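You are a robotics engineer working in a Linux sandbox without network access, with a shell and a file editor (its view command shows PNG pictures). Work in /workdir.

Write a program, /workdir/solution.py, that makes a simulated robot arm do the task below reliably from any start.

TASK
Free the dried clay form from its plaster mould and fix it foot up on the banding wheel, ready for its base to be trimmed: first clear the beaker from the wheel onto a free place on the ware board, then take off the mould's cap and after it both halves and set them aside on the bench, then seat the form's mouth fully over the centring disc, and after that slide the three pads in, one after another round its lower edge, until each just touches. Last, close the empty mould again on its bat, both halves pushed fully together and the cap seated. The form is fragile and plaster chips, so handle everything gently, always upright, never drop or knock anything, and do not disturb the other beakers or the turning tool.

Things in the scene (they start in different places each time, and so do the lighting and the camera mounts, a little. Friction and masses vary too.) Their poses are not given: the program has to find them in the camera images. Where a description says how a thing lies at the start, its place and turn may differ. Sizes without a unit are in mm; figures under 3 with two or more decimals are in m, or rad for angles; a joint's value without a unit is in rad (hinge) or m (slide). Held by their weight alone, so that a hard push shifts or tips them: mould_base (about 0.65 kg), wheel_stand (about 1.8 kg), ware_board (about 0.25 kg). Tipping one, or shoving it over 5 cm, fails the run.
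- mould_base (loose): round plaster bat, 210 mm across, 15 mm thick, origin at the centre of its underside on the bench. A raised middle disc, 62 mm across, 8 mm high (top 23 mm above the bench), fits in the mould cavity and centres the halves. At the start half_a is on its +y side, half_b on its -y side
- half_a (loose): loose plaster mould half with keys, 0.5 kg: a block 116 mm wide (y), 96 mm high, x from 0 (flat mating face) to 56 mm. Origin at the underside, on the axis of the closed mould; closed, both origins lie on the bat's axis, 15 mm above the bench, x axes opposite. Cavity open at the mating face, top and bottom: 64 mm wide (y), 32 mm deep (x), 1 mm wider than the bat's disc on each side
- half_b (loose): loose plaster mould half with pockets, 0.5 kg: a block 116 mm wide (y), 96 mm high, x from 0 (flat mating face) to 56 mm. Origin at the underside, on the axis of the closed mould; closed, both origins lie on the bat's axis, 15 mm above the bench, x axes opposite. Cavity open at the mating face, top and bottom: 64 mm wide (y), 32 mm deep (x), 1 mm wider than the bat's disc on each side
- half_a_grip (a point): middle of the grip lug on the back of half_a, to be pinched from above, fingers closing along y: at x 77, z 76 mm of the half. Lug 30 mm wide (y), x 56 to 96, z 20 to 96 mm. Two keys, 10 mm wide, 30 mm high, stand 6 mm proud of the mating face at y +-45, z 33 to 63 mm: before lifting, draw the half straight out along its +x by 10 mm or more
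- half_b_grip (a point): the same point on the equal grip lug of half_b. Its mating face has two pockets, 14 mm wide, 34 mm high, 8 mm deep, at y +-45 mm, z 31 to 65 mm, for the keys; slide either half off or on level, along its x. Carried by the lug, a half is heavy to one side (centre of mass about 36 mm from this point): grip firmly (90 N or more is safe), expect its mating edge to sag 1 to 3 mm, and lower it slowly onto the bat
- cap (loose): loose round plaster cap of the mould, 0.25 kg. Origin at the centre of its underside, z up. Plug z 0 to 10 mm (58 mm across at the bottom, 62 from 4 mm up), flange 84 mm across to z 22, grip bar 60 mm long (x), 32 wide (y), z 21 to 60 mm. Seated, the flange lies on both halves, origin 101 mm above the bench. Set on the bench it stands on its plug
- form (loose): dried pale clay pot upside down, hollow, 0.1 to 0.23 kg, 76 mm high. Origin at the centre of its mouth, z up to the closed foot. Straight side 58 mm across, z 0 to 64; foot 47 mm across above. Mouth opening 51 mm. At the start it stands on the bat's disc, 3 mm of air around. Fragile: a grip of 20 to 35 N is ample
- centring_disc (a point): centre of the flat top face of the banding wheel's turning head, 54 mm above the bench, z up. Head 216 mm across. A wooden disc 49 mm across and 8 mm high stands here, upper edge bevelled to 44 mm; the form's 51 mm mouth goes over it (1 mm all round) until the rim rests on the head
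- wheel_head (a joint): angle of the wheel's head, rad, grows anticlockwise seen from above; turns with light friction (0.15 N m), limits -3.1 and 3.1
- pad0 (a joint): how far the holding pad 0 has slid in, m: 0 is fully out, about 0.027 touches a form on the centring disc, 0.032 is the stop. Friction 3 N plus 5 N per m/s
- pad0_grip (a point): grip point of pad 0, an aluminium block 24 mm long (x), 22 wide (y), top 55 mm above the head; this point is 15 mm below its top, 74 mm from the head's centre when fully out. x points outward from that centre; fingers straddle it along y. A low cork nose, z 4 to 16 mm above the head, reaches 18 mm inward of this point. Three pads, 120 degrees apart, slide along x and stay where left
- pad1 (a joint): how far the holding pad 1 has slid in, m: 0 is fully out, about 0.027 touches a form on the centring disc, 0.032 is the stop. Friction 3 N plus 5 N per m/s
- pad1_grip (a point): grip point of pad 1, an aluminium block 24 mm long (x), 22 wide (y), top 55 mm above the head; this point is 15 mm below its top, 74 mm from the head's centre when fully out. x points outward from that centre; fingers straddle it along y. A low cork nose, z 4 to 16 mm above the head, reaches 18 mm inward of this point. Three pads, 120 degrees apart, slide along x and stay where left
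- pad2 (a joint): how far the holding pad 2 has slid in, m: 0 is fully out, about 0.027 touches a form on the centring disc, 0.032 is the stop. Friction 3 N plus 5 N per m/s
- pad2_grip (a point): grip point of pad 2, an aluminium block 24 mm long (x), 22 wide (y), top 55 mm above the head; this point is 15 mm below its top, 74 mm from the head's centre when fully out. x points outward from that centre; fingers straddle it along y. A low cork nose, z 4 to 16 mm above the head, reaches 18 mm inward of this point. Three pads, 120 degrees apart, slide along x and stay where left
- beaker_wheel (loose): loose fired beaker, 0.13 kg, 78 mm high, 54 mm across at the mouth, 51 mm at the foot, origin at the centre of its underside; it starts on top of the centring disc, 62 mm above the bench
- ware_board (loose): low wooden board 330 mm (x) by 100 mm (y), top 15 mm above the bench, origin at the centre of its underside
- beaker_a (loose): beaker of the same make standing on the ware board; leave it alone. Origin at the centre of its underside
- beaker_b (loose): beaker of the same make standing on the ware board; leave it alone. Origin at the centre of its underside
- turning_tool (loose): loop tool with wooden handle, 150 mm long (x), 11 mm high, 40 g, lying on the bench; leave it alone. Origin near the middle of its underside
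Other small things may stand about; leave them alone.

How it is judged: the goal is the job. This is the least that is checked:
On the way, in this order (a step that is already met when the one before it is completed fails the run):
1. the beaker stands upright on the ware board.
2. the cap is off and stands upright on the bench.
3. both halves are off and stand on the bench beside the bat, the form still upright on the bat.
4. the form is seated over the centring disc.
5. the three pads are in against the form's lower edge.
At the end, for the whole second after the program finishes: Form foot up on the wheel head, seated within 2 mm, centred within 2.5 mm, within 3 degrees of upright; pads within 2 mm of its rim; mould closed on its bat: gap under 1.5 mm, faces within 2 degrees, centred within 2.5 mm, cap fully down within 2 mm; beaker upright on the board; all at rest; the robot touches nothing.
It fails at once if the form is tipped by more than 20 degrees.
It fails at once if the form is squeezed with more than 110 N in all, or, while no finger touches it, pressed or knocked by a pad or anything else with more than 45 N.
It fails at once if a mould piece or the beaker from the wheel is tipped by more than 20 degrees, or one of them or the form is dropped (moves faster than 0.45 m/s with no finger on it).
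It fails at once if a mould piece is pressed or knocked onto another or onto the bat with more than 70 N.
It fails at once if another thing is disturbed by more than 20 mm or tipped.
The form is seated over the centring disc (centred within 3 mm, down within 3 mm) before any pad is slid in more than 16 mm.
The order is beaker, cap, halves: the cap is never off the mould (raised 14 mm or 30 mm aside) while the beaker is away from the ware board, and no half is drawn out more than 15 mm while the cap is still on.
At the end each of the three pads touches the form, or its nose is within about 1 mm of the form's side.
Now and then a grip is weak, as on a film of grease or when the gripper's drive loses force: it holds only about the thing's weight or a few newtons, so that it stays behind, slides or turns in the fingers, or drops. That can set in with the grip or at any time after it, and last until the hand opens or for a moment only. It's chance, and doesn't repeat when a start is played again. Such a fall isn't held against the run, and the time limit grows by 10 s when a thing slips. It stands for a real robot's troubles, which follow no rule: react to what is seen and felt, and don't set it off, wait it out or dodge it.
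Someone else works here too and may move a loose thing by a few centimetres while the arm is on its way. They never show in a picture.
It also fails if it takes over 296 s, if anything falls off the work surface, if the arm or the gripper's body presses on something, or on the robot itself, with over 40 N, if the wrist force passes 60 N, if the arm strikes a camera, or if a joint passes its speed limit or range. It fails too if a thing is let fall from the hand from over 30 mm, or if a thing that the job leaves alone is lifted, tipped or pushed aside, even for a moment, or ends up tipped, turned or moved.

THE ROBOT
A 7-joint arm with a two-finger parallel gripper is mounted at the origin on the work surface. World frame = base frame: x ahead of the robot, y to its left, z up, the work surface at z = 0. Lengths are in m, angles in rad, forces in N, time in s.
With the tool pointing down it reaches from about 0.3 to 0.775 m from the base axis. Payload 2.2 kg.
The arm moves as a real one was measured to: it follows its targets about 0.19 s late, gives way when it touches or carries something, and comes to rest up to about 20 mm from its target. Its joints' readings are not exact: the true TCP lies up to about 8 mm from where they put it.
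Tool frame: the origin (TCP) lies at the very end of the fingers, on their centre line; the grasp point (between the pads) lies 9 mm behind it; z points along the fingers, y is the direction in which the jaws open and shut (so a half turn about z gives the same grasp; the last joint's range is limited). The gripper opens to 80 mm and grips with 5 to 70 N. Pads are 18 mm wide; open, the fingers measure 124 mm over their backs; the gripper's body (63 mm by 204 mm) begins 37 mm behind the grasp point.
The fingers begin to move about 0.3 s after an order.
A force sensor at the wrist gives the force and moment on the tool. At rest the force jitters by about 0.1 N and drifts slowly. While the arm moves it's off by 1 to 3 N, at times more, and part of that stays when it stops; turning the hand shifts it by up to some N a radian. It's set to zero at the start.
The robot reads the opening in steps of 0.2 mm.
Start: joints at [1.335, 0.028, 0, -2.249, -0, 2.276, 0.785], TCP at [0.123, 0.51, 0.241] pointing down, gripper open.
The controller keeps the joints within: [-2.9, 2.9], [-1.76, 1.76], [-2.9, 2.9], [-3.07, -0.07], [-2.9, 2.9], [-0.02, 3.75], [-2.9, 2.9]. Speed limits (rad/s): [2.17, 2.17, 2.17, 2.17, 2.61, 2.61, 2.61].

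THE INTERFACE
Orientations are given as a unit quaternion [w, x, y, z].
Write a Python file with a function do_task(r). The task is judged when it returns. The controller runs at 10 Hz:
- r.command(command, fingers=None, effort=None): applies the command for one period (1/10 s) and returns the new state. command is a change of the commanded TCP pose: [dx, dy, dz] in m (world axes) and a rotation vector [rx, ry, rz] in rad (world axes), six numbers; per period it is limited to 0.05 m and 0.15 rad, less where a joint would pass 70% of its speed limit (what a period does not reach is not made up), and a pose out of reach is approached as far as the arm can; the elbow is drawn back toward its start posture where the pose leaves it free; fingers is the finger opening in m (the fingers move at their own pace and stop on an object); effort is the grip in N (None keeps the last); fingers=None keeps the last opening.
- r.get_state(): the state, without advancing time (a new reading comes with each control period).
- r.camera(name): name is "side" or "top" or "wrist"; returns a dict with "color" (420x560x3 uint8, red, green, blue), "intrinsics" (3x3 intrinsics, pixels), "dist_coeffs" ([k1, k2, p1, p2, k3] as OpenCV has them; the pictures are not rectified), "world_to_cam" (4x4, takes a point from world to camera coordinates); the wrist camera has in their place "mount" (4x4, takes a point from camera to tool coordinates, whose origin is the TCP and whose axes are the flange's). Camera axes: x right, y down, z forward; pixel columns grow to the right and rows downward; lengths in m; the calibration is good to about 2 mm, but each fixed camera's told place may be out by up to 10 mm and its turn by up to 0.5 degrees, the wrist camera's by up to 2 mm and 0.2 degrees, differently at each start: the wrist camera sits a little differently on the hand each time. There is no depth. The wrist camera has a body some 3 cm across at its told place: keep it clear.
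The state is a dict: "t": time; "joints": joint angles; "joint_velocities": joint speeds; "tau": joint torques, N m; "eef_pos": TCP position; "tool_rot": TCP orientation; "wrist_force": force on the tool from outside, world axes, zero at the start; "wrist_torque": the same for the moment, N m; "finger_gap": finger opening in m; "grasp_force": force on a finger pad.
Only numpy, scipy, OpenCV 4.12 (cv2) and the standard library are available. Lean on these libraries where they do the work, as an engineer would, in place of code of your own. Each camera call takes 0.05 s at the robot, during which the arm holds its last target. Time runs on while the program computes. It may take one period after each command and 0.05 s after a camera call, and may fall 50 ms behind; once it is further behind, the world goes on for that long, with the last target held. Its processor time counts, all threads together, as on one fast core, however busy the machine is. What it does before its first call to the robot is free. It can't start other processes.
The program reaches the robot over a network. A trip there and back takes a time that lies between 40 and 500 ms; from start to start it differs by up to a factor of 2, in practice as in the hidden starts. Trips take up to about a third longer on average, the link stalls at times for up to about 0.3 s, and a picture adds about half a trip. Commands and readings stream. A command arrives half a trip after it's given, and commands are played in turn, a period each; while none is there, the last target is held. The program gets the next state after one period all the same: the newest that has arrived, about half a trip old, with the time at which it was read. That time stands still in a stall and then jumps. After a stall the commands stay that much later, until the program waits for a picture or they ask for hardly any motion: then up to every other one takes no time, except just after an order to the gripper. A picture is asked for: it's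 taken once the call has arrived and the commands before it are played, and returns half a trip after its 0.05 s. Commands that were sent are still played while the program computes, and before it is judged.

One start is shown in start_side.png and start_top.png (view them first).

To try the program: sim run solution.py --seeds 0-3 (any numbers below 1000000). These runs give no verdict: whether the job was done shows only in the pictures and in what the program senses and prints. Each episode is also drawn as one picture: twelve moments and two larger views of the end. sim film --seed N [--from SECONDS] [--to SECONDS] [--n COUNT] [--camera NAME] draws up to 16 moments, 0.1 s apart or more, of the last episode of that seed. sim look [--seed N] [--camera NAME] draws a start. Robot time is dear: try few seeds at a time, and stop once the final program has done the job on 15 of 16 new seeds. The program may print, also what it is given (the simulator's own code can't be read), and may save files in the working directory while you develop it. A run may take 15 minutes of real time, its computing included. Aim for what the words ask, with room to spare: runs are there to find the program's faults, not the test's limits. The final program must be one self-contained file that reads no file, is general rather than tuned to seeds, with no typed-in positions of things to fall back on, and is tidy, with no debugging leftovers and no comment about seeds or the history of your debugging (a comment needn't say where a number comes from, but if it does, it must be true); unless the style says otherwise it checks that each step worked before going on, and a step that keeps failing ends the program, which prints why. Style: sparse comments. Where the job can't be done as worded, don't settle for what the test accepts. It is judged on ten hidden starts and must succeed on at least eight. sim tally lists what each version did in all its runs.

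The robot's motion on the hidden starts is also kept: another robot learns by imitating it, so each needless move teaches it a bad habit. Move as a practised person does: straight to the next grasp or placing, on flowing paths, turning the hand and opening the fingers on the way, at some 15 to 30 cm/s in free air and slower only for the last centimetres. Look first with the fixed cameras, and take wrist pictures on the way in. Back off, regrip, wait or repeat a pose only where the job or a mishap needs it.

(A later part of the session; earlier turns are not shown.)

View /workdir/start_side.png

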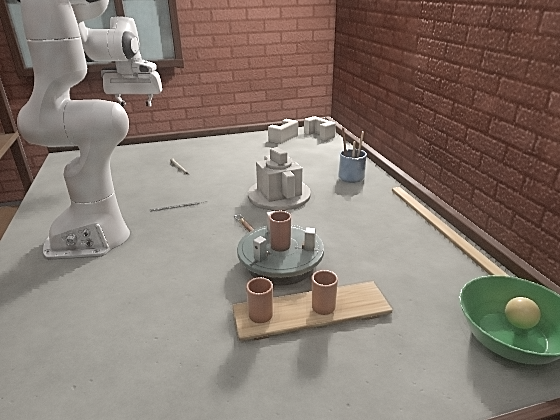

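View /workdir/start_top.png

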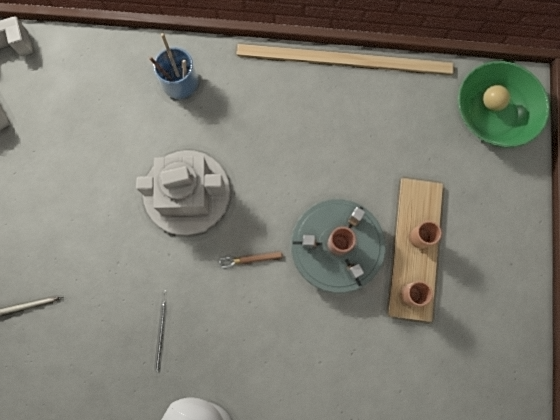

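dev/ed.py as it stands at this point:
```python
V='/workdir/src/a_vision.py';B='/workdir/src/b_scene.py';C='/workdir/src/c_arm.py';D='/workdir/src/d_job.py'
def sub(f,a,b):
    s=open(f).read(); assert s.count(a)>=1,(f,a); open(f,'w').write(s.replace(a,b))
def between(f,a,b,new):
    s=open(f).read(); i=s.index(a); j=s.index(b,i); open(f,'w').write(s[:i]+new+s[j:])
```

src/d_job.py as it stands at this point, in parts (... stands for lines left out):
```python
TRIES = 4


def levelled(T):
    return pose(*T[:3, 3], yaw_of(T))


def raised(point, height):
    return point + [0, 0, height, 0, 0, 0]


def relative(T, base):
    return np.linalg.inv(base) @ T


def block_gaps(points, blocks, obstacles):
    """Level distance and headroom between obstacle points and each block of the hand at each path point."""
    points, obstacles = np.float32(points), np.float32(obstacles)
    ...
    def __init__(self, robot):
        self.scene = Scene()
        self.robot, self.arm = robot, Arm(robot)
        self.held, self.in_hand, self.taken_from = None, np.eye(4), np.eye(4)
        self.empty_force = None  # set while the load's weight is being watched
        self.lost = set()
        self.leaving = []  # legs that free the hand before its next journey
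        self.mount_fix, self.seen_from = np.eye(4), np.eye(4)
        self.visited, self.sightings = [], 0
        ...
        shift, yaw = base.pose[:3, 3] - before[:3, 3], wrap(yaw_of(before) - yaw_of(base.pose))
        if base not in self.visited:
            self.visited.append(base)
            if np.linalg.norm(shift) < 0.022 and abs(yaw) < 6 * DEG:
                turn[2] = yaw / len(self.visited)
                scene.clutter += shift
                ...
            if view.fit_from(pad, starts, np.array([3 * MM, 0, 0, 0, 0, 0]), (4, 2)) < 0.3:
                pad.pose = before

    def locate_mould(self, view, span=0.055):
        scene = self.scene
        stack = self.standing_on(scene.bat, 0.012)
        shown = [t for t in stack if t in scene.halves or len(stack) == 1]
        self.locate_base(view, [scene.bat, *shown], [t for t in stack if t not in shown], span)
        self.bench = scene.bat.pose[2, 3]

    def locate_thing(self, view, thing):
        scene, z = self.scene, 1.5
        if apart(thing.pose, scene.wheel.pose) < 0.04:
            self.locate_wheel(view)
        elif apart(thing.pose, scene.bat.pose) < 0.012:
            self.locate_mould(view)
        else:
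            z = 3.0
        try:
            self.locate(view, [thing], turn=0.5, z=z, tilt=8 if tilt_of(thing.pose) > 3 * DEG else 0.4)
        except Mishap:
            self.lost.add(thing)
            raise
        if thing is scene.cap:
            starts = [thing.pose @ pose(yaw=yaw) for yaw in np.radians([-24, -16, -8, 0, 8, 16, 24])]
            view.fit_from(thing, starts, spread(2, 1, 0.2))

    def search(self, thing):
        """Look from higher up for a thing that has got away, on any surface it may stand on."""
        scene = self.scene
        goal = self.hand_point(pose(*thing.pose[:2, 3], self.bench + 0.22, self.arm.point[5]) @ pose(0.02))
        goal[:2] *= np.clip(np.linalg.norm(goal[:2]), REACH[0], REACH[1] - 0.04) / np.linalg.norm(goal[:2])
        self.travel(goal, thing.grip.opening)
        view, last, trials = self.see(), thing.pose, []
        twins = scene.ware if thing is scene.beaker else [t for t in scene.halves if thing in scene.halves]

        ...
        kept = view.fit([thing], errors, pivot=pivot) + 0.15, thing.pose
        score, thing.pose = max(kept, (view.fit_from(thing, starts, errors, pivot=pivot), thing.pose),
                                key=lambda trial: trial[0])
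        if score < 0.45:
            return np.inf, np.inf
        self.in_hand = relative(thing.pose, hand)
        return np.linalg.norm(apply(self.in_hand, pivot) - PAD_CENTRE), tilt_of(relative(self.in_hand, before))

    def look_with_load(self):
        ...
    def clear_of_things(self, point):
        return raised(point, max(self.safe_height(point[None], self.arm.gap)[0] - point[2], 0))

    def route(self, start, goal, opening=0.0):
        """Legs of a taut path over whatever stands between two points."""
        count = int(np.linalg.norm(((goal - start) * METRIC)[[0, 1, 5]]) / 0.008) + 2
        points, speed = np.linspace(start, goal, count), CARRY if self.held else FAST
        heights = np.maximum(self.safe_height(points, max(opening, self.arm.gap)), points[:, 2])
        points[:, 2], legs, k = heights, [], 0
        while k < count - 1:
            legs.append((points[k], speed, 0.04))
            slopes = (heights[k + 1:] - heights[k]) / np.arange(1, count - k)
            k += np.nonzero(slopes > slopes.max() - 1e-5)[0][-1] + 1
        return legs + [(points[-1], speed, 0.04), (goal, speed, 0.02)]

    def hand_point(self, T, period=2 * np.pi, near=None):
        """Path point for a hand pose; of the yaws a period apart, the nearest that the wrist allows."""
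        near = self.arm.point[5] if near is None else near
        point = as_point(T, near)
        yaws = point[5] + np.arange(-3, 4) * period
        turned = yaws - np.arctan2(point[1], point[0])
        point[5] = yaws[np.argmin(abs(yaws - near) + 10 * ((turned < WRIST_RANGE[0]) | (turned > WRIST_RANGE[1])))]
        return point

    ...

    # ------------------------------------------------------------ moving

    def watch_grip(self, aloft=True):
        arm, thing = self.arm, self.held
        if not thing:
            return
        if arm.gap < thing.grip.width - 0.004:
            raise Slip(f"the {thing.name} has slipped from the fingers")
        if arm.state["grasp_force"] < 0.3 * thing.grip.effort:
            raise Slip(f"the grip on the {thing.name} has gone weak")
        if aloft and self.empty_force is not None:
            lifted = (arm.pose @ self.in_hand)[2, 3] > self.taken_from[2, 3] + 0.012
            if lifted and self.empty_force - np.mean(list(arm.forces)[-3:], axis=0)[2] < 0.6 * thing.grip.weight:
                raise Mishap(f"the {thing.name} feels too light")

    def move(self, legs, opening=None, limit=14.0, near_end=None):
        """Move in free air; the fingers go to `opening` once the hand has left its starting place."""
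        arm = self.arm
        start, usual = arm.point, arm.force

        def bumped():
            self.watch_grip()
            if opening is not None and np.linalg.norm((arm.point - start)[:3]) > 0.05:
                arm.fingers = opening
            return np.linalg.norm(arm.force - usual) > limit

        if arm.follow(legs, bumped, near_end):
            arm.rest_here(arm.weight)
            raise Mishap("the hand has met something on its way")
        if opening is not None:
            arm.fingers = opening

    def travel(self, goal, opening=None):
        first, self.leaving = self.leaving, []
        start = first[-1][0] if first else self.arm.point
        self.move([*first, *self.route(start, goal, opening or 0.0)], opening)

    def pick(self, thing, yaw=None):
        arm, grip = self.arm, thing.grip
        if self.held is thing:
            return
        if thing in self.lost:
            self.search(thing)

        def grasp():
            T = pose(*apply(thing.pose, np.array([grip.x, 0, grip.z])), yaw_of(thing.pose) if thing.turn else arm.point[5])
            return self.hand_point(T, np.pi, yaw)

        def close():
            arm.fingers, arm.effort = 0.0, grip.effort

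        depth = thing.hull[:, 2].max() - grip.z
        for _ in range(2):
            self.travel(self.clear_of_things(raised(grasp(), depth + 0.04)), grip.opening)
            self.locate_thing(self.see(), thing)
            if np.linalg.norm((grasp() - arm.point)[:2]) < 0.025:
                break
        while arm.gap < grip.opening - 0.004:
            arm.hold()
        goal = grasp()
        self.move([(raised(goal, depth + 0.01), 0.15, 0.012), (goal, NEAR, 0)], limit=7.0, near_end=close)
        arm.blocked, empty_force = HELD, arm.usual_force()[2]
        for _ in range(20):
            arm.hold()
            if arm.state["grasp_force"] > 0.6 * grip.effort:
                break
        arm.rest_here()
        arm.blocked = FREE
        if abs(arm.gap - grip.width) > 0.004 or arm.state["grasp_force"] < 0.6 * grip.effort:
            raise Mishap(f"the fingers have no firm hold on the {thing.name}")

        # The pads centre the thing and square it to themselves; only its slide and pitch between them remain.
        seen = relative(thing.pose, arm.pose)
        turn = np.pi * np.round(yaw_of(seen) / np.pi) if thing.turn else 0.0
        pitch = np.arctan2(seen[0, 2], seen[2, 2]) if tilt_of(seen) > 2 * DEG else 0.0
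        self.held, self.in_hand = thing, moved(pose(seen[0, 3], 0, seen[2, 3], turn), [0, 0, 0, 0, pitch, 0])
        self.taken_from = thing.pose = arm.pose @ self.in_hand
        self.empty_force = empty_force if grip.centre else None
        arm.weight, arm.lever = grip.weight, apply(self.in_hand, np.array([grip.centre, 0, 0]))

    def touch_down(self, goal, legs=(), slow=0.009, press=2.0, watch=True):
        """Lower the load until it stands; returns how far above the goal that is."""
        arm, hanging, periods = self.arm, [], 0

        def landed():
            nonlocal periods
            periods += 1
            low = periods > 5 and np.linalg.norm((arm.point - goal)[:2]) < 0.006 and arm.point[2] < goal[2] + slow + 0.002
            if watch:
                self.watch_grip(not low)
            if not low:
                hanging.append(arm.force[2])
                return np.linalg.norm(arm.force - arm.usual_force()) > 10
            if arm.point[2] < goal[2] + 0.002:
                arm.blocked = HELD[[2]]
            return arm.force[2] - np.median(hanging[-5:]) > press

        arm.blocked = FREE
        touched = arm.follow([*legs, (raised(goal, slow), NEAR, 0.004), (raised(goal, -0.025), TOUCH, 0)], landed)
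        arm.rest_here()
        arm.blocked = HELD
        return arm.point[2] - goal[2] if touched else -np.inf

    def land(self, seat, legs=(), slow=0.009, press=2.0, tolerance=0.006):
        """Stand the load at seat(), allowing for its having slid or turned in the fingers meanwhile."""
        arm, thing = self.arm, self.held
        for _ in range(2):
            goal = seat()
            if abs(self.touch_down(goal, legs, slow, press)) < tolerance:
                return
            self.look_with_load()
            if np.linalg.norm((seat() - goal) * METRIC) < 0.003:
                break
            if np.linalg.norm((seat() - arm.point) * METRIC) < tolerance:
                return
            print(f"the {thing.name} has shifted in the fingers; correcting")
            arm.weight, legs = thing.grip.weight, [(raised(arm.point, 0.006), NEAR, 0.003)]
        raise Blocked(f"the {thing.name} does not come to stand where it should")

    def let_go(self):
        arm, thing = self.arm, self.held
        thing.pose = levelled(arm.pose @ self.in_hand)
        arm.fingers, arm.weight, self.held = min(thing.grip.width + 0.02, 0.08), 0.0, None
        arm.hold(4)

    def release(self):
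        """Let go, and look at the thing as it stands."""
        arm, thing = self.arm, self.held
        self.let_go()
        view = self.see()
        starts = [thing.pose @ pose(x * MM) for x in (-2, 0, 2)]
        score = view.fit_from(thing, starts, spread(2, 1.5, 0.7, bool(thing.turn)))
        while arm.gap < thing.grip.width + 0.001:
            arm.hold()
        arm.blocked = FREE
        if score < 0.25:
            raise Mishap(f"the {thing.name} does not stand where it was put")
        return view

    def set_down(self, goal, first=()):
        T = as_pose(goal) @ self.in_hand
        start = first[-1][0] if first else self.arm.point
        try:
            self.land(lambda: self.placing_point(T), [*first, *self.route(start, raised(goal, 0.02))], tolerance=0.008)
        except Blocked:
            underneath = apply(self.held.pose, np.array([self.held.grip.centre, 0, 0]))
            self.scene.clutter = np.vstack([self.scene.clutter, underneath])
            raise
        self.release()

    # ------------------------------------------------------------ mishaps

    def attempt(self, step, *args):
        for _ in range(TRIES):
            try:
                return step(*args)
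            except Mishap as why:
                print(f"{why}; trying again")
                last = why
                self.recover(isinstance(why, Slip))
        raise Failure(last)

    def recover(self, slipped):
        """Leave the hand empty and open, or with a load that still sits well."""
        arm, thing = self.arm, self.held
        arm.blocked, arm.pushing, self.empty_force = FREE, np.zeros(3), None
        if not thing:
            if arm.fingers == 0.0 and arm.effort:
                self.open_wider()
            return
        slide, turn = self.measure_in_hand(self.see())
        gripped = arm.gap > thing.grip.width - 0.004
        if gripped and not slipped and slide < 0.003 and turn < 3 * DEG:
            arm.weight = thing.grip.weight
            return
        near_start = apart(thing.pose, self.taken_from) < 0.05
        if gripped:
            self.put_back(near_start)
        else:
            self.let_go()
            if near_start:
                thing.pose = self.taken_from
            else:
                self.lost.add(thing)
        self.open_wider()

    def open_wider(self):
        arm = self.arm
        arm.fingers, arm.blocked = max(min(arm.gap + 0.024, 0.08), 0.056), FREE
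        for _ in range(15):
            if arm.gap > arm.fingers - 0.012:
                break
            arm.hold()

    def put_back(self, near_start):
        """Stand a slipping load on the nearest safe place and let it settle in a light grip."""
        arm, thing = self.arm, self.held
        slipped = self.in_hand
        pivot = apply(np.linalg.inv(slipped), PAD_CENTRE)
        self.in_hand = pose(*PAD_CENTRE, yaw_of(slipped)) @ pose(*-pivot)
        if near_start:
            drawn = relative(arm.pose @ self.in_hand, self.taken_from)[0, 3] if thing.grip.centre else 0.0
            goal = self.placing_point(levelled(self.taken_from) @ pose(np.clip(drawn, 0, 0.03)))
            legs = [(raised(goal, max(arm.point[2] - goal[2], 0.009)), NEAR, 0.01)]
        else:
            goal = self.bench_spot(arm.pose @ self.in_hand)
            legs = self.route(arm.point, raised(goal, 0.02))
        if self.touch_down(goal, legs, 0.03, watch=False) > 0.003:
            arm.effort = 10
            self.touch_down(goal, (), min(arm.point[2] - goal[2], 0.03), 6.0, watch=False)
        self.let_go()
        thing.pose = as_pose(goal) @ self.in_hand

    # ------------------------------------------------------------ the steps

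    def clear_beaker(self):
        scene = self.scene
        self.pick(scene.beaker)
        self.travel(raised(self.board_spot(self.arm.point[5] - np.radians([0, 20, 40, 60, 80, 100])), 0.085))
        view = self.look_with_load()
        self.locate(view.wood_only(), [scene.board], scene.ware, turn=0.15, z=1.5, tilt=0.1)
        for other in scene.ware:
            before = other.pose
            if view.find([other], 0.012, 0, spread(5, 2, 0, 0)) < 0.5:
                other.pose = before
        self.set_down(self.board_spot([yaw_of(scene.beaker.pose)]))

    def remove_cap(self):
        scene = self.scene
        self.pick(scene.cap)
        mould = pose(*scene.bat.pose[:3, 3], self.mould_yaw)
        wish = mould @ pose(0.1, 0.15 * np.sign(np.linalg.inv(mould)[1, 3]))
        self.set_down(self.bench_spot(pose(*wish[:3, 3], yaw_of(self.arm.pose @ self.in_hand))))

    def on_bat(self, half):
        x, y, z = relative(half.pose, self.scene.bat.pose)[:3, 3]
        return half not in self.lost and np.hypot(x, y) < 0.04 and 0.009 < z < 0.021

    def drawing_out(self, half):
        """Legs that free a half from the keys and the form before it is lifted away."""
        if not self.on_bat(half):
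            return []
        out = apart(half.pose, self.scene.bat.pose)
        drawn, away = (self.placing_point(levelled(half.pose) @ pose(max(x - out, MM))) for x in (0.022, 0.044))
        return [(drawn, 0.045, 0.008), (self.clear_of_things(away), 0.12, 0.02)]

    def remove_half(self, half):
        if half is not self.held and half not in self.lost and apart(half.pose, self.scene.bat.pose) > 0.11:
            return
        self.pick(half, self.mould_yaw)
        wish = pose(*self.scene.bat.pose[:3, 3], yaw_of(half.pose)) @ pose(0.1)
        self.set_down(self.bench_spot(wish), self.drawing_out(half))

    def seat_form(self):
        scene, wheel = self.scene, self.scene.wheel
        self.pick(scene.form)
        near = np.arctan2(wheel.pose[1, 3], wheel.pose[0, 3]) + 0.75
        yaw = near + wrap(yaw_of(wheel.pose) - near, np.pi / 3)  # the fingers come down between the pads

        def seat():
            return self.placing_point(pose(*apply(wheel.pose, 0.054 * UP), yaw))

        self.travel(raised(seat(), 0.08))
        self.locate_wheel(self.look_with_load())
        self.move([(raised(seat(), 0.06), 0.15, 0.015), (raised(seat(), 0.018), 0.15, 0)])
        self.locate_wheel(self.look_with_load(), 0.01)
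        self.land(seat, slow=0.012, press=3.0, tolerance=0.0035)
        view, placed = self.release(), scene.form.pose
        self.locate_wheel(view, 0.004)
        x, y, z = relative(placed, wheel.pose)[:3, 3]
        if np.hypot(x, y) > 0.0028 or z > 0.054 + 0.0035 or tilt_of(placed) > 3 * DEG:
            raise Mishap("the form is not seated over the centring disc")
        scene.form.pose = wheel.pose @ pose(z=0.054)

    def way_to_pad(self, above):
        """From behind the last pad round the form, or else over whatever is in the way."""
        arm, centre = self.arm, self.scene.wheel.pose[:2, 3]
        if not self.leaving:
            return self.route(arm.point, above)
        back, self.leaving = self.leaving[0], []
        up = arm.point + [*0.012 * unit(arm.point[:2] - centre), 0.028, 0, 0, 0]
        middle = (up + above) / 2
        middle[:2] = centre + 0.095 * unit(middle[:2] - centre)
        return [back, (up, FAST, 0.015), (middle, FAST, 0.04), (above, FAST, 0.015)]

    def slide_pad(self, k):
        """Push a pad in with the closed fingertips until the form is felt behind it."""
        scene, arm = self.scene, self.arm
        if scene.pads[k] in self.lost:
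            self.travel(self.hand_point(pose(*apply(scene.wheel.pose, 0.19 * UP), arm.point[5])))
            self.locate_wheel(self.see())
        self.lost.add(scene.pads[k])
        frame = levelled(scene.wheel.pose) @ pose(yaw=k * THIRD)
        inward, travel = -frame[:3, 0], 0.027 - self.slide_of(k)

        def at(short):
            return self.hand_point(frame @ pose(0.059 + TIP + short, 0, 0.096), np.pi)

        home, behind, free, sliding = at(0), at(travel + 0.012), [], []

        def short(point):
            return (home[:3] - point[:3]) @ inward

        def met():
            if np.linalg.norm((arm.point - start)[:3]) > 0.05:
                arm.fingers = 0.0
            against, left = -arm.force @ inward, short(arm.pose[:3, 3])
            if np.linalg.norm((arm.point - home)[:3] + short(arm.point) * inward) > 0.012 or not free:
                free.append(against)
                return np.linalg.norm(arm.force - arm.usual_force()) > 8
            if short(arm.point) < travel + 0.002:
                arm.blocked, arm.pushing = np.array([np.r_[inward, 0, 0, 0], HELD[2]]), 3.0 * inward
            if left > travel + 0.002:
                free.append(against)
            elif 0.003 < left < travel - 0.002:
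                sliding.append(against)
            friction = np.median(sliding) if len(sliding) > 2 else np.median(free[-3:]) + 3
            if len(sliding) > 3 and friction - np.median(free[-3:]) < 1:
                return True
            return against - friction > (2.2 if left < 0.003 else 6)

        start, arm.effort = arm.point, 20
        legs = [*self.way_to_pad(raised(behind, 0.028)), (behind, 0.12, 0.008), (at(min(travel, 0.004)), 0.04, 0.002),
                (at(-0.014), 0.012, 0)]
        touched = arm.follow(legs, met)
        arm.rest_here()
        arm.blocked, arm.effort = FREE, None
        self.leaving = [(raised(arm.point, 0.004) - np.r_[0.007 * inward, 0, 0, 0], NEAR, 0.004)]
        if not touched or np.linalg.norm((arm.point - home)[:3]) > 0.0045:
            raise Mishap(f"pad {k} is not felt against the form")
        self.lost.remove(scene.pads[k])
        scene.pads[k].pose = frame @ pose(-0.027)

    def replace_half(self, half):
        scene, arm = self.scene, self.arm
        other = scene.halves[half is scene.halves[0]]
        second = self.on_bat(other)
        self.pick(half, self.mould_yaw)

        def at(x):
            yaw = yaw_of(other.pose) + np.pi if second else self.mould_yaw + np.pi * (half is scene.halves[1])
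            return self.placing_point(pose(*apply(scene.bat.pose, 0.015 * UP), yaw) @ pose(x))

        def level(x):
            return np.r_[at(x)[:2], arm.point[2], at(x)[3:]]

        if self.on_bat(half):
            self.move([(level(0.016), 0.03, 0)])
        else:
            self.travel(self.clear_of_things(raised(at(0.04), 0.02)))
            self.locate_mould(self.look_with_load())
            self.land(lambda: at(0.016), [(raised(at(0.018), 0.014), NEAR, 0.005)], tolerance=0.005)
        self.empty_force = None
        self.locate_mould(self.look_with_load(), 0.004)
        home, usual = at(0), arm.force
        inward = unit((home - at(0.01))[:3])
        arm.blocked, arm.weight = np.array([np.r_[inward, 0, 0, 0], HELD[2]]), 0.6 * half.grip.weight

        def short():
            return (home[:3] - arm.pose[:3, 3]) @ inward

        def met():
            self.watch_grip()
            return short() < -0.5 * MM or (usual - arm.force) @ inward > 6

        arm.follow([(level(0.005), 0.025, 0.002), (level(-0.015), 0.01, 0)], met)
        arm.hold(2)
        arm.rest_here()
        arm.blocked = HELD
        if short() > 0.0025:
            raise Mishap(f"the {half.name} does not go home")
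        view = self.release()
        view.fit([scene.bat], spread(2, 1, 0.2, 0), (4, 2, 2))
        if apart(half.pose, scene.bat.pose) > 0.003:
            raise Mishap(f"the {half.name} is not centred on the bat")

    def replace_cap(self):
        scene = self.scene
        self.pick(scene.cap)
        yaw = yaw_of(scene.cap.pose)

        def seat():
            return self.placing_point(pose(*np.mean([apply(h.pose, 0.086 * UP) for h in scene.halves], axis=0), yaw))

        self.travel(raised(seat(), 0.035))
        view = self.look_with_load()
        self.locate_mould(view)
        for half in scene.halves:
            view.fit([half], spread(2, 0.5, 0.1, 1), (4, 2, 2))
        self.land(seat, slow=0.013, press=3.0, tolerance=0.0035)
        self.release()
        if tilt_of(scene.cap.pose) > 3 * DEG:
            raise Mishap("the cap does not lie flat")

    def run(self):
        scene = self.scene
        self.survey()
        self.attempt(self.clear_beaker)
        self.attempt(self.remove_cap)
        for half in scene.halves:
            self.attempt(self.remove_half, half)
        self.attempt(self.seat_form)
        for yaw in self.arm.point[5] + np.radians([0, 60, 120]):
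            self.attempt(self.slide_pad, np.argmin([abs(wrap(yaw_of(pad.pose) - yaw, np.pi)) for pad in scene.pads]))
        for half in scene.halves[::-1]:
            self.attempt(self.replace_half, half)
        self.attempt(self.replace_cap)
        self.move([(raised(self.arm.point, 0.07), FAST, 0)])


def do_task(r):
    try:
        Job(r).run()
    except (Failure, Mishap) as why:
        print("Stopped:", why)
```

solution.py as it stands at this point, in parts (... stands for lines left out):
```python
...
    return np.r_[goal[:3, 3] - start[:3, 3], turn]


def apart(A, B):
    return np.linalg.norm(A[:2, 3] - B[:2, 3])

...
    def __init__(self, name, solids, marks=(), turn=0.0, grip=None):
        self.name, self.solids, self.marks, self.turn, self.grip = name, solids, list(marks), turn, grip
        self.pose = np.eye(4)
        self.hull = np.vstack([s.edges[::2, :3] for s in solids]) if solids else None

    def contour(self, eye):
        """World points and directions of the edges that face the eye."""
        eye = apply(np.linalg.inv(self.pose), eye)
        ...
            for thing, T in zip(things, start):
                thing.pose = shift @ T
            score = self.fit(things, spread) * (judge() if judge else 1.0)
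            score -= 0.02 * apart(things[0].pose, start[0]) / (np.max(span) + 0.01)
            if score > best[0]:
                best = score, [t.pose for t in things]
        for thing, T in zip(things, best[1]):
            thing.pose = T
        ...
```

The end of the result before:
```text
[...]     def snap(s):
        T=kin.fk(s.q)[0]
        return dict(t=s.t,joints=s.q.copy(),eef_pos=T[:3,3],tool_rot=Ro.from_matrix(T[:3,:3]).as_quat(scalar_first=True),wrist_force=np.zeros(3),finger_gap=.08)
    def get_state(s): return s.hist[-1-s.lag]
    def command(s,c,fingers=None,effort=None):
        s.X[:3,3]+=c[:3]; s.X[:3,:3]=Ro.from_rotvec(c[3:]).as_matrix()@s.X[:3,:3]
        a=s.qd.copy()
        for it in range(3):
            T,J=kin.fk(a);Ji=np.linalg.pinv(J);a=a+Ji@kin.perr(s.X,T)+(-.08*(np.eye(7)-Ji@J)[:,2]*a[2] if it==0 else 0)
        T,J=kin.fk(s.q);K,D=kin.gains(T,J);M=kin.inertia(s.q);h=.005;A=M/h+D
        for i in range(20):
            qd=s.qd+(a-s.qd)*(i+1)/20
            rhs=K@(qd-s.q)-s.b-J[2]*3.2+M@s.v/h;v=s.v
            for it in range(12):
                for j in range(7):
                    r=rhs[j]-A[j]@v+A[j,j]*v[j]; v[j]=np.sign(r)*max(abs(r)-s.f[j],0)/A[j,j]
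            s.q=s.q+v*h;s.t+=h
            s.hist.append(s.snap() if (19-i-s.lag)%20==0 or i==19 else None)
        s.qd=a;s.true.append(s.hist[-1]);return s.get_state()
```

```bash
cd /workdir && cp -r src /tmp/src_v8 && python3 - <<'E'
import sys; sys.path.insert(0,'dev')
from ed import *
sub(V,'''            score -= 0.02 * apart(things[0].pose, start[0]) / (np.max(span) + 0.01)
''','''            score -= 0.02 * apart(things[0].pose, start[0]) / (np.max(span) + 0.01)
            score -= 0.02 * abs(yaw_of(relative(things[0].pose, start[0]))) / (turn + 0.1)
''')
sub(V,'''def apart(A, B):''','''def relative(T, base):
    return np.linalg.inv(base) @ T


def levelled(T):
    return pose(*T[:3, 3], yaw_of(T))


def apart(A, B):''')
sub(D,'''def levelled(T):
    return pose(*T[:3, 3], yaw_of(T))


''','')
sub(D,'''def relative(T, base):
    return np.linalg.inv(base) @ T


''','')
sub(D,'TRIES = 4','TRIES = 5')
sub(D,'''        self.held, self.in_hand, self.taken_from = None, np.eye(4), np.eye(4)
''','''        self.held, self.in_hand = None, np.eye(4)
        self.stood_at, self.bound_for = np.eye(4), np.eye(4)
''')
sub(D,"        self.lost = set()\n","        self.lost = set()  # things whose pose is in doubt\n")
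sub(D,"np.linalg.norm(shift) < 0.022","np.linalg.norm(shift) < 0.028")
between(D,'    def locate_mould(','    def search(','''    def locate_mould(self, view, span=0.055):
        scene, bat = self.scene, self.scene.bat
        stack = self.standing_on(bat, 0.012)
        halves = [t for t in stack if t in scene.halves and len(view.outline([t])[0]) > 60]
        shown = stack if stack == [scene.form] else halves
        self.locate_base(view, [bat, *shown], [t for t in stack if t not in shown], span)
        if halves and view.fit([bat], spread(2, 0.3, 0.05, 0), (4, 2, 2)) < 0.3:
            self.locate(view, [bat], z=1.5)
        self.bench = bat.pose[2, 3]
        for half in halves:
            half.pose = pose(*half.pose[:2, 3], self.bench + 0.015, yaw_of(half.pose))
            if view.fit([half], spread(2, 0.3, 0.1, 1.5), (4, 2, 2)) < 0.35:
                self.locate_alone(view, half)

    def locate_support(self, view, thing, span=0.055):
        if apart(thing.pose, self.scene.wheel.pose) < 0.04:
            self.locate_wheel(view, span)
        elif apart(thing.pose, self.scene.bat.pose) < 0.012:
            self.locate_mould(view, span)

    def locate_alone(self, view, thing):
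        try:
            self.locate(view, [thing], turn=0.5, z=2.0, tilt=8 if tilt_of(thing.pose) > 3 * DEG else 0.4)
        except Mishap:
            self.lost.add(thing)
            raise
        if thing is self.scene.cap:
            starts = [thing.pose @ pose(yaw=yaw) for yaw in np.radians([-24, -16, -8, 0, 8, 16, 24])]
            view.fit_from(thing, starts, spread(2, 1, 0.2))

''')
sub(D,'''        if score < 0.45:
            return np.inf, np.inf
''','''        if score < 0.45:
            thing.pose = hand @ before
            return np.inf, np.inf
''')
between(D,'    def route(','    def hand_point(','''    def route(self, start, goal, opening=0.0):
        """Legs of a taut path over whatever stands between two points."""
        count = int(np.linalg.norm(((goal - start) * METRIC)[[0, 1, 5]]) / 0.008) + 2
        points, speed = np.linspace(start, goal, count), CARRY if self.held else FAST
        heights = np.maximum(self.safe_height(points, max(opening, self.arm.gap)), points[:, 2])
        rounding = 0.04
        if self.held and np.linalg.norm((as_pose(start) @ self.in_hand - self.stood_at)[:3, 3]) < 0.004:
            # Straight up at first, so that a thing which stays behind is not dragged over.
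            straight = start[2] + 0.7 * self.held.grip_depth
            heights[0] = max(heights[0], straight + 0.018)
            rounding = heights[0] - straight
        points[:, 2], legs, k = heights, [], 0
        while k < count - 1:
            legs.append((points[k], speed, 0.04 if k else rounding))
            slopes = (heights[k + 1:] - heights[k]) / np.arange(1, count - k)
            k += np.nonzero(slopes > slopes.max() - 1e-5)[0][-1] + 1
        return legs + [(points[-1], speed, 0.04), (goal, speed, 0.02)]

''')
sub(V,'''        self.hull = np.vstack([s.edges[::2, :3] for s in solids]) if solids else None
''','''        self.hull = np.vstack([s.edges[::2, :3] for s in solids]) if solids else None
        self.grip_depth = self.hull[:, 2].max() - grip.z if grip else None
''')
s=open(D).read(); s=s[:s.index('    def watch_grip(')]
s+='''    def watch_grip(self, aloft=True):
        arm, thing = self.arm, self.held
        if not thing:
            return
        if arm.gap < thing.grip.width - 0.004:
            raise Slip(f"the {thing.name} has slipped from the fingers")
        if arm.state["grasp_force"] < 0.3 * thing.grip.effort:
            raise Slip(f"the grip on the {thing.name} has gone weak")
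        if aloft and self.empty_force is not None:
            lifted = (arm.pose @ self.in_hand)[2, 3] > self.stood_at[2, 3] + 0.012
            if lifted and self.empty_force - np.mean(list(arm.forces)[-3:], axis=0)[2] < 0.6 * thing.grip.weight:
                raise Mishap(f"the {thing.name} feels too light")

    def move(self, legs, opening=None, limit=14.0, near_end=None):
        """Move in free air; the fingers go to `opening` once the hand has left its starting place."""
        arm = self.arm
        start, usual = arm.point, arm.force

        def bumped():
            self.watch_grip()
            if opening is not None and np.linalg.norm((arm.point - start)[:3]) > 0.05:
                arm.fingers = opening
            return np.linalg.norm(arm.force - usual) > limit

        if arm.follow(legs, bumped, near_end):
            arm.rest_here(arm.weight)
            raise Mishap("the hand has met something on its way")
        if opening is not None:
            arm.fingers = opening

    def journey(self, goal, opening=0.0):
        first, self.leaving = self.leaving, []
        return first + self.route(first[-1][0] if first else self.arm.point, goal, opening)

    def travel(self, goal, opening=None):
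        self.move(self.journey(goal, opening or 0.0), opening)

    def carry(self, place, height):
        """Bring the load over its place, given as a path point, and look."""
        self.bound_for = as_pose(place) @ self.in_hand
        self.travel(self.clear_of_things(raised(place, height)))
        return self.look_with_load()

    def await_opening(self, gap):
        for _ in range(25):
            if self.arm.gap > gap:
                return
            self.arm.hold()
        raise Mishap("the fingers do not open")

    def open_fingers(self, gap):
        self.arm.fingers, self.arm.blocked = gap, FREE
        self.await_opening(gap - 0.012)

    def close_on(self, thing, goal):
        """Come down round the thing and grip it; returns the vertical force on the empty hand."""
        arm, grip, gaps = self.arm, thing.grip, []

        def close():
            arm.fingers, arm.effort = 0.0, grip.effort

        self.await_opening(grip.opening - 0.004)
        self.move([(raised(goal, thing.grip_depth + 0.01), 0.15, 0.012), (goal, NEAR, 0)], limit=7.0, near_end=close)
        arm.blocked, empty_force = HELD, arm.usual_force()[2]
        for _ in range(20):
            arm.hold()
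            gaps.append(arm.gap)
            stopped = len(gaps) > 5 and gaps[-6] < min(arm.gap + 0.5 * MM, grip.opening - 0.005)
            if stopped or arm.state["grasp_force"] > 0.6 * grip.effort:
                break
        arm.rest_here()
        arm.blocked = FREE
        if abs(arm.gap - grip.width) > 0.004 or arm.state["grasp_force"] < 0.6 * grip.effort:
            raise Mishap(f"the fingers have no firm hold on the {thing.name}")
        return empty_force

    def pick(self, thing, yaw=None):
        arm, grip = self.arm, thing.grip
        if self.held is thing:
            return
        if self.held:
            self.set_down(self.bench_spot(self.held.pose))
        if thing in self.lost:
            self.search(thing)

        def grasp():
            centre = apply(thing.pose, np.array([grip.x, 0, grip.z]))
            return self.hand_point(pose(*centre, yaw_of(thing.pose) if thing.turn else arm.point[5]), np.pi, yaw)

        for _ in range(2):
            self.travel(self.clear_of_things(raised(grasp(), thing.grip_depth + 0.04)), grip.opening)
            view = self.see()
            self.locate_support(view, thing)
            self.locate_alone(view, thing)
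            if np.linalg.norm((grasp() - arm.point)[:2]) < 0.025:
                break
        try:
            empty_force = self.close_on(thing, grasp())
        except Mishap:
            self.open_fingers(grip.opening)
            raise

        # The pads centre the thing and square it to themselves; only its slide and pitch between them remain.
        seen = relative(thing.pose, arm.pose)
        turn = np.pi * np.round(yaw_of(seen) / np.pi) if thing.turn else 0.0
        pitch = np.arctan2(seen[0, 2], seen[2, 2]) if tilt_of(seen) > 2 * DEG else 0.0
        self.held, self.in_hand = thing, moved(pose(seen[0, 3], 0, seen[2, 3], turn), [0, 0, 0, 0, pitch, 0])
        self.stood_at = self.bound_for = thing.pose = arm.pose @ self.in_hand
        self.empty_force = empty_force if grip.centre else None
        arm.weight, arm.lever = grip.weight, apply(self.in_hand, np.array([grip.centre, 0, 0]))

    def touch_down(self, goal, legs=(), slow=0.009, press=2.0, watch=True):
        """Lower the load until it stands; returns how far above the goal that is."""
        arm, hanging = self.arm, []

        def landed():
            off = arm.point - goal
            low = len(hanging) > 4 and np.linalg.norm(off[:2]) < 0.006 and off[2] < slow + 0.002
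            if watch:
                self.watch_grip(not low)
            elif arm.gap < self.held.grip.width - 0.004:
                raise Slip(f"the {self.held.name} has slipped from the fingers")
            if not low:
                hanging.append(arm.force[2])
                return np.linalg.norm(arm.force - arm.usual_force()) > 10
            if off[2] < 0.002:
                arm.blocked = HELD[[2]]
            return arm.force[2] - np.median(hanging[-5:]) > press

        arm.blocked, depth = FREE, 0.025 if watch else 0.012
        touched = arm.follow([*legs, (raised(goal, slow), NEAR, 0.004), (raised(goal, -depth), TOUCH, 0)], landed)
        arm.rest_here()
        arm.blocked = HELD
        return arm.point[2] - goal[2] if touched else -np.inf

    def land(self, seat, legs=(), slow=0.009, press=2.0, tolerance=0.006):
        """Stand the load at seat(), allowing for its having slid or turned in the fingers meanwhile."""
        arm, thing = self.arm, self.held
        for _ in range(2):
            goal = seat()
            self.bound_for = as_pose(goal) @ self.in_hand
            stands = abs(self.touch_down(goal, legs, slow, press)) < tolerance
            if not stands:
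                self.look_with_load()
                stands = np.linalg.norm((seat() - arm.point) * METRIC) < tolerance
            if stands:
                self.stood_at, self.empty_force = arm.pose @ self.in_hand, None
                return
            if np.linalg.norm((seat() - goal) * METRIC) < 0.003:
                break
            print(f"the {thing.name} has shifted in the fingers; correcting")
            arm.weight, legs = thing.grip.weight, [(raised(arm.point, 0.006), NEAR, 0.003)]
        raise Blocked(f"the {thing.name} does not come to stand where it should")

    def release(self, standing=None):
        """Let go, and look at the thing as it stands."""
        arm, thing = self.arm, self.held
        thing.pose = levelled(arm.pose @ self.in_hand if standing is None else standing)
        arm.fingers, arm.weight, self.held = min(thing.grip.width + 0.02, 0.08), 0.0, None
        arm.hold(4)
        try:
            view = self.see()
            self.locate_support(view, thing, 0.004)
            if not (thing in self.scene.halves and apart(thing.pose, self.scene.bat.pose) < 0.012):
                starts = [thing.pose @ pose(x * MM) for x in (-2, 0, 2)]
                if view.fit_from(thing, starts, spread(2, 1.5, 0.7, bool(thing.turn))) < 0.35:
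                    self.locate_alone(view, thing)
        except Mishap:
            self.lost.add(thing)
            raise
        finally:
            self.await_opening(thing.grip.width + 0.001)
            arm.blocked = FREE

    def set_down(self, goal):
        place = as_pose(goal) @ self.in_hand
        try:
            self.land(lambda: self.placing_point(place), self.journey(raised(goal, 0.02)), tolerance=0.008)
        except Blocked:
            underneath = apply(self.held.pose, np.array([self.held.grip.centre, 0, 0]))
            self.scene.clutter = np.vstack([self.scene.clutter, underneath])
            raise
        self.release()

    # ------------------------------------------------------------ mishaps

    def achieve(self, aim, done, step, *args):
        """Repeat a step, putting mishaps right in between, until its aim is seen or felt to be met."""
        trouble = None
        for _ in range(TRIES):
            try:
                if trouble:
                    self.recover(isinstance(trouble, Slip))
                if not (trouble and done(*args)):
                    step(*args)
                if done(*args):
                    return
                raise Mishap(f"not yet met: {aim}")
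            except Mishap as why:
                print(why)
                trouble = why
        raise Failure(f"after {TRIES} tries it is still not so that {aim} ({trouble})")

    def recover(self, slipped):
        """Leave the hand empty, or with a load that still sits well."""
        arm, thing = self.arm, self.held
        arm.blocked, arm.pushing, self.empty_force = FREE, np.zeros(3), None
        if not thing:
            return
        slide, turn = self.measure_in_hand(self.see())
        if arm.gap < thing.grip.width - 0.004:
            self.held, arm.weight = None, 0.0
            if apart(thing.pose, self.stood_at) < 0.09:
                thing.pose = self.stood_at
            else:
                thing.pose = as_pose(arm.history[0][0]) @ self.in_hand
                thing.pose[2, 3] = self.bench
            self.lost.add(thing)
            self.open_fingers(thing.grip.opening)
        elif slipped or slide > 0.003 or turn > 3 * DEG:
            self.put_back()
        else:
            arm.weight = thing.grip.weight

    def put_back(self):
        """Stand a slipping load on the nearest safe place and let go."""
        arm, thing = self.arm, self.held
        hanging, centre = thing.pose, pose(thing.grip.centre)
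        places = [levelled(self.stood_at), levelled(self.bound_for)]
        if thing in self.scene.halves:
            places = [T @ pose(np.clip(relative(hanging, T)[0, 3], -0.016 * (k == 0), 0.025))
                      for k, T in enumerate(places)]
        if np.linalg.norm(((hanging - places[0]) @ centre)[:3, 3]) < 0.003:
            return self.release(places[0])
        pivot = apply(np.linalg.inv(self.in_hand), PAD_CENTRE)
        self.in_hand = pose(*PAD_CENTRE, yaw_of(self.in_hand)) @ pose(*-pivot)
        goals = [*map(self.placing_point, places), self.bench_spot(arm.pose @ self.in_hand)]
        goal = min(goals, key=lambda point: np.linalg.norm(((point - arm.point) * METRIC)[[0, 1, 5]]))
        slow = np.clip(arm.point[2] - goal[2], 0, 0.012 + 0.075 * tilt_of(hanging))
        if np.linalg.norm((goal - arm.point)[:2]) < 0.006:
            legs = [(raised(goal, max(arm.point[2] - goal[2] - 0.005, slow)), NEAR, 0.003)]
        else:
            legs, slow = self.route(arm.point, raised(goal, slow + 0.012)), max(slow, 0.012)
        if self.touch_down(goal, legs, slow, watch=False) > 0.004 and tilt_of(hanging) > 3 * DEG:
            arm.effort = 10  # lets it turn upright between the pads
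            self.touch_down(goal, (), arm.point[2] - goal[2], 6.0, watch=False)
        self.release(as_pose(goal) @ self.in_hand)

    # ------------------------------------------------------------ checks

    def place_on(self, thing, base):
        """Where a free, upright thing is known to stand in the base's frame; far away otherwise."""
        if thing is self.held or thing in self.lost or tilt_of(thing.pose) > 3 * DEG:
            return np.ones(3)
        return relative(thing.pose, levelled(base.pose))[:3, 3]

    def beaker_is_on_board(self):
        return (abs(self.place_on(self.scene.beaker, self.scene.board) - 0.015 * UP) < (0.14, 0.025, 0.01)).all()

    def is_aside(self, thing):
        x, y, z = self.place_on(thing, self.scene.bat)
        return np.hypot(x, y) > 0.07 and z < 0.009

    def form_is_seated(self):
        x, y, z = self.place_on(self.scene.form, self.scene.wheel)
        return np.hypot(x, y) < 0.0025 and z < 0.054 + 0.0035

    def pad_is_in(self, k):
        return self.scene.pads[k] not in self.lost and self.slide_of(k) > 0.026

    def is_home(self, half):
        x, y, z = self.place_on(half, self.scene.bat)
        return np.hypot(x, y) < 0.003 and z < 0.018

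    def mould_is_closed(self):
        a, b = self.scene.halves
        seam = relative(b.pose, a.pose) @ pose(yaw=np.pi)
        return self.is_home(a) and self.is_home(b) and -seam[0, 3] < 0.0015 and abs(yaw_of(seam)) < 1.5 * DEG

    def cap_is_seated(self):
        x, y, z = self.place_on(self.scene.cap, self.scene.bat)
        return np.hypot(x, y) < 0.004 and z < 0.101 + 0.004

    # ------------------------------------------------------------ the steps

    def clear_beaker(self):
        scene = self.scene
        self.pick(scene.beaker)
        view = self.carry(self.board_spot(self.arm.point[5] - np.radians([0, 20, 40, 60, 80, 100])), 0.085)
        self.locate(view.wood_only(), [scene.board], scene.ware, turn=0.15, z=1.5, tilt=0.1)
        for other in scene.ware:
            before = other.pose
            if view.find([other], 0.012, 0, spread(5, 2, 0, 0)) < 0.5:
                other.pose = before
        self.set_down(self.board_spot([yaw_of(scene.beaker.pose)]))

    def remove_cap(self, cap):
        self.pick(cap)
        mould = pose(*self.scene.bat.pose[:3, 3], self.mould_yaw)
        wish = mould @ pose(0.1, 0.15 * np.sign(np.linalg.inv(mould)[1, 3]))
        self.set_down(self.bench_spot(pose(*wish[:3, 3], yaw_of(self.arm.pose @ self.in_hand))))

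    def on_bat(self, half):
        x, y, z = relative(half.pose, self.scene.bat.pose)[:3, 3]
        return half not in self.lost and np.hypot(x, y) < 0.05 and 0.009 < z < 0.021

    def remove_half(self, half):
        bat = self.scene.bat
        self.pick(half, self.mould_yaw)
        if self.on_bat(half):  # free it from the keys and the form before it is lifted away
            out = apart(half.pose, bat.pose)
            drawn, away = (self.placing_point(levelled(half.pose) @ pose(max(x - out, MM))) for x in (0.022, 0.044))
            self.leaving = [(drawn, 0.045, 0.008), (self.clear_of_things(away), 0.12, 0.02)]
        self.set_down(self.bench_spot(pose(*bat.pose[:3, 3], yaw_of(half.pose)) @ pose(0.1)))

    def seat_form(self):
        wheel = self.scene.wheel
        self.pick(self.scene.form)
        near = np.arctan2(wheel.pose[1, 3], wheel.pose[0, 3]) + 0.75
        yaw = near + wrap(yaw_of(wheel.pose) - near, np.pi / 3)  # the fingers come down between the pads

        def seat():
            return self.placing_point(pose(*apply(wheel.pose, 0.054 * UP), yaw))

        self.locate_wheel(self.carry(seat(), 0.08))
        self.bound_for = as_pose(seat()) @ self.in_hand
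        self.move([(raised(seat(), 0.06), 0.15, 0.015), (raised(seat(), 0.018), 0.15, 0)])
        self.locate_wheel(self.look_with_load(), 0.01)
        self.land(seat, slow=0.012, press=3.0, tolerance=0.0035)
        self.release()

'''
old=open('/tmp/src_v8/d_job.py').read()
s+=old[old.index('    def way_to_pad('):old.index('    def replace_half(')].replace("        arm.blocked, arm.effort = FREE, None\n","        arm.blocked = FREE\n")
s+='''    def replace_half(self, half):
        scene, arm = self.scene, self.arm
        other = scene.halves[half is scene.halves[0]]
        self.pick(half, self.mould_yaw)
        second = self.is_home(other)

        def at(x):
            yaw = yaw_of(other.pose) + np.pi if second else self.mould_yaw + np.pi * (half is scene.halves[1])
            return self.placing_point(pose(*apply(scene.bat.pose, 0.015 * UP), yaw) @ pose(x))

        def level(x):
            return np.r_[at(x)[:2], arm.point[2], at(x)[3:]]

        if self.on_bat(half):
            self.empty_force = None
            self.move([(level(0.01), 0.03, 0)])
        else:
            self.locate_mould(self.carry(at(0.036), 0.02))
            if second and not self.is_home(other):
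                raise Mishap(f"the {other.name} has been moved")
            self.land(lambda: at(0.016), [(raised(at(0.018), 0.014), NEAR, 0.005)], tolerance=0.005)
        self.locate_mould(self.look_with_load(), 0.004)
        home, usual = at(0), arm.force
        inward = unit((home - at(0.01))[:3])
        arm.blocked, arm.weight = np.array([np.r_[inward, 0, 0, 0], HELD[2]]), 0.6 * half.grip.weight

        def short():
            return (home[:3] - arm.pose[:3, 3]) @ inward

        def met():
            self.watch_grip()
            return short() < -0.5 * MM or (usual - arm.force) @ inward > 6

        arm.follow([(level(0.005), 0.025, 0.002), (level(-0.015), 0.01, 0)], met)
        arm.hold(2)
        arm.rest_here()
        arm.blocked = HELD
        self.release()

    def close_mould(self):
        a, b = self.scene.halves
        self.replace_half(b if self.is_home(a) else a)

    def replace_cap(self):
        scene = self.scene
        self.pick(scene.cap)
        yaw = yaw_of(scene.cap.pose)

        def seat():
            return self.placing_point(pose(*np.mean([apply(h.pose, 0.086 * UP) for h in scene.halves], axis=0), yaw))

        self.locate_mould(self.carry(seat(), 0.035))
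        self.land(seat, slow=0.013, press=3.0, tolerance=0.0035)
        self.release()

    def withdraw(self):
        """Leave the mould, and look at it once more on the way out."""
        back = pose(*apply(self.scene.bat.pose, 0.2 * UP), self.arm.point[5]) @ pose(-0.05)
        self.travel(self.hand_point(back))
        self.locate_mould(self.see(), 0.01)

    def finish(self):
        if not self.mould_is_closed():
            self.close_mould()
        elif not self.cap_is_seated():
            self.replace_cap()
        self.withdraw()

    def run(self):
        scene = self.scene
        self.survey()
        self.achieve("the beaker stands on the ware board", self.beaker_is_on_board, self.clear_beaker)
        self.achieve("the cap stands on the bench", self.is_aside, self.remove_cap, scene.cap)
        for half in scene.halves:
            self.achieve(f"{half.name} stands on the bench", self.is_aside, self.remove_half, half)
        self.achieve("the form is seated", self.form_is_seated, self.seat_form)
        for yaw in self.arm.point[5] + np.radians([0, 60, 120]):
            k = np.argmin([abs(wrap(yaw_of(pad.pose) - yaw, np.pi)) for pad in scene.pads])
            self.achieve(f"pad {k} touches the form", self.pad_is_in, self.slide_pad, k)
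        self.achieve("half a is back on the bat", self.is_home, self.replace_half, scene.halves[0])
        self.achieve("the mould is closed", self.mould_is_closed, self.close_mould)
        self.achieve("the cap is seated", self.cap_is_seated, self.replace_cap)
        self.achieve("the capped mould is closed", lambda: self.mould_is_closed() and self.cap_is_seated(), self.finish)


def do_task(r):
    try:
        Job(r).run()
    except Failure as why:
        print("Stopped:", why)
'''
open(D,'w').write(s)
E
grep -n "taken_from\|locate_thing\|open_wider\|let_go" src/*.py
```

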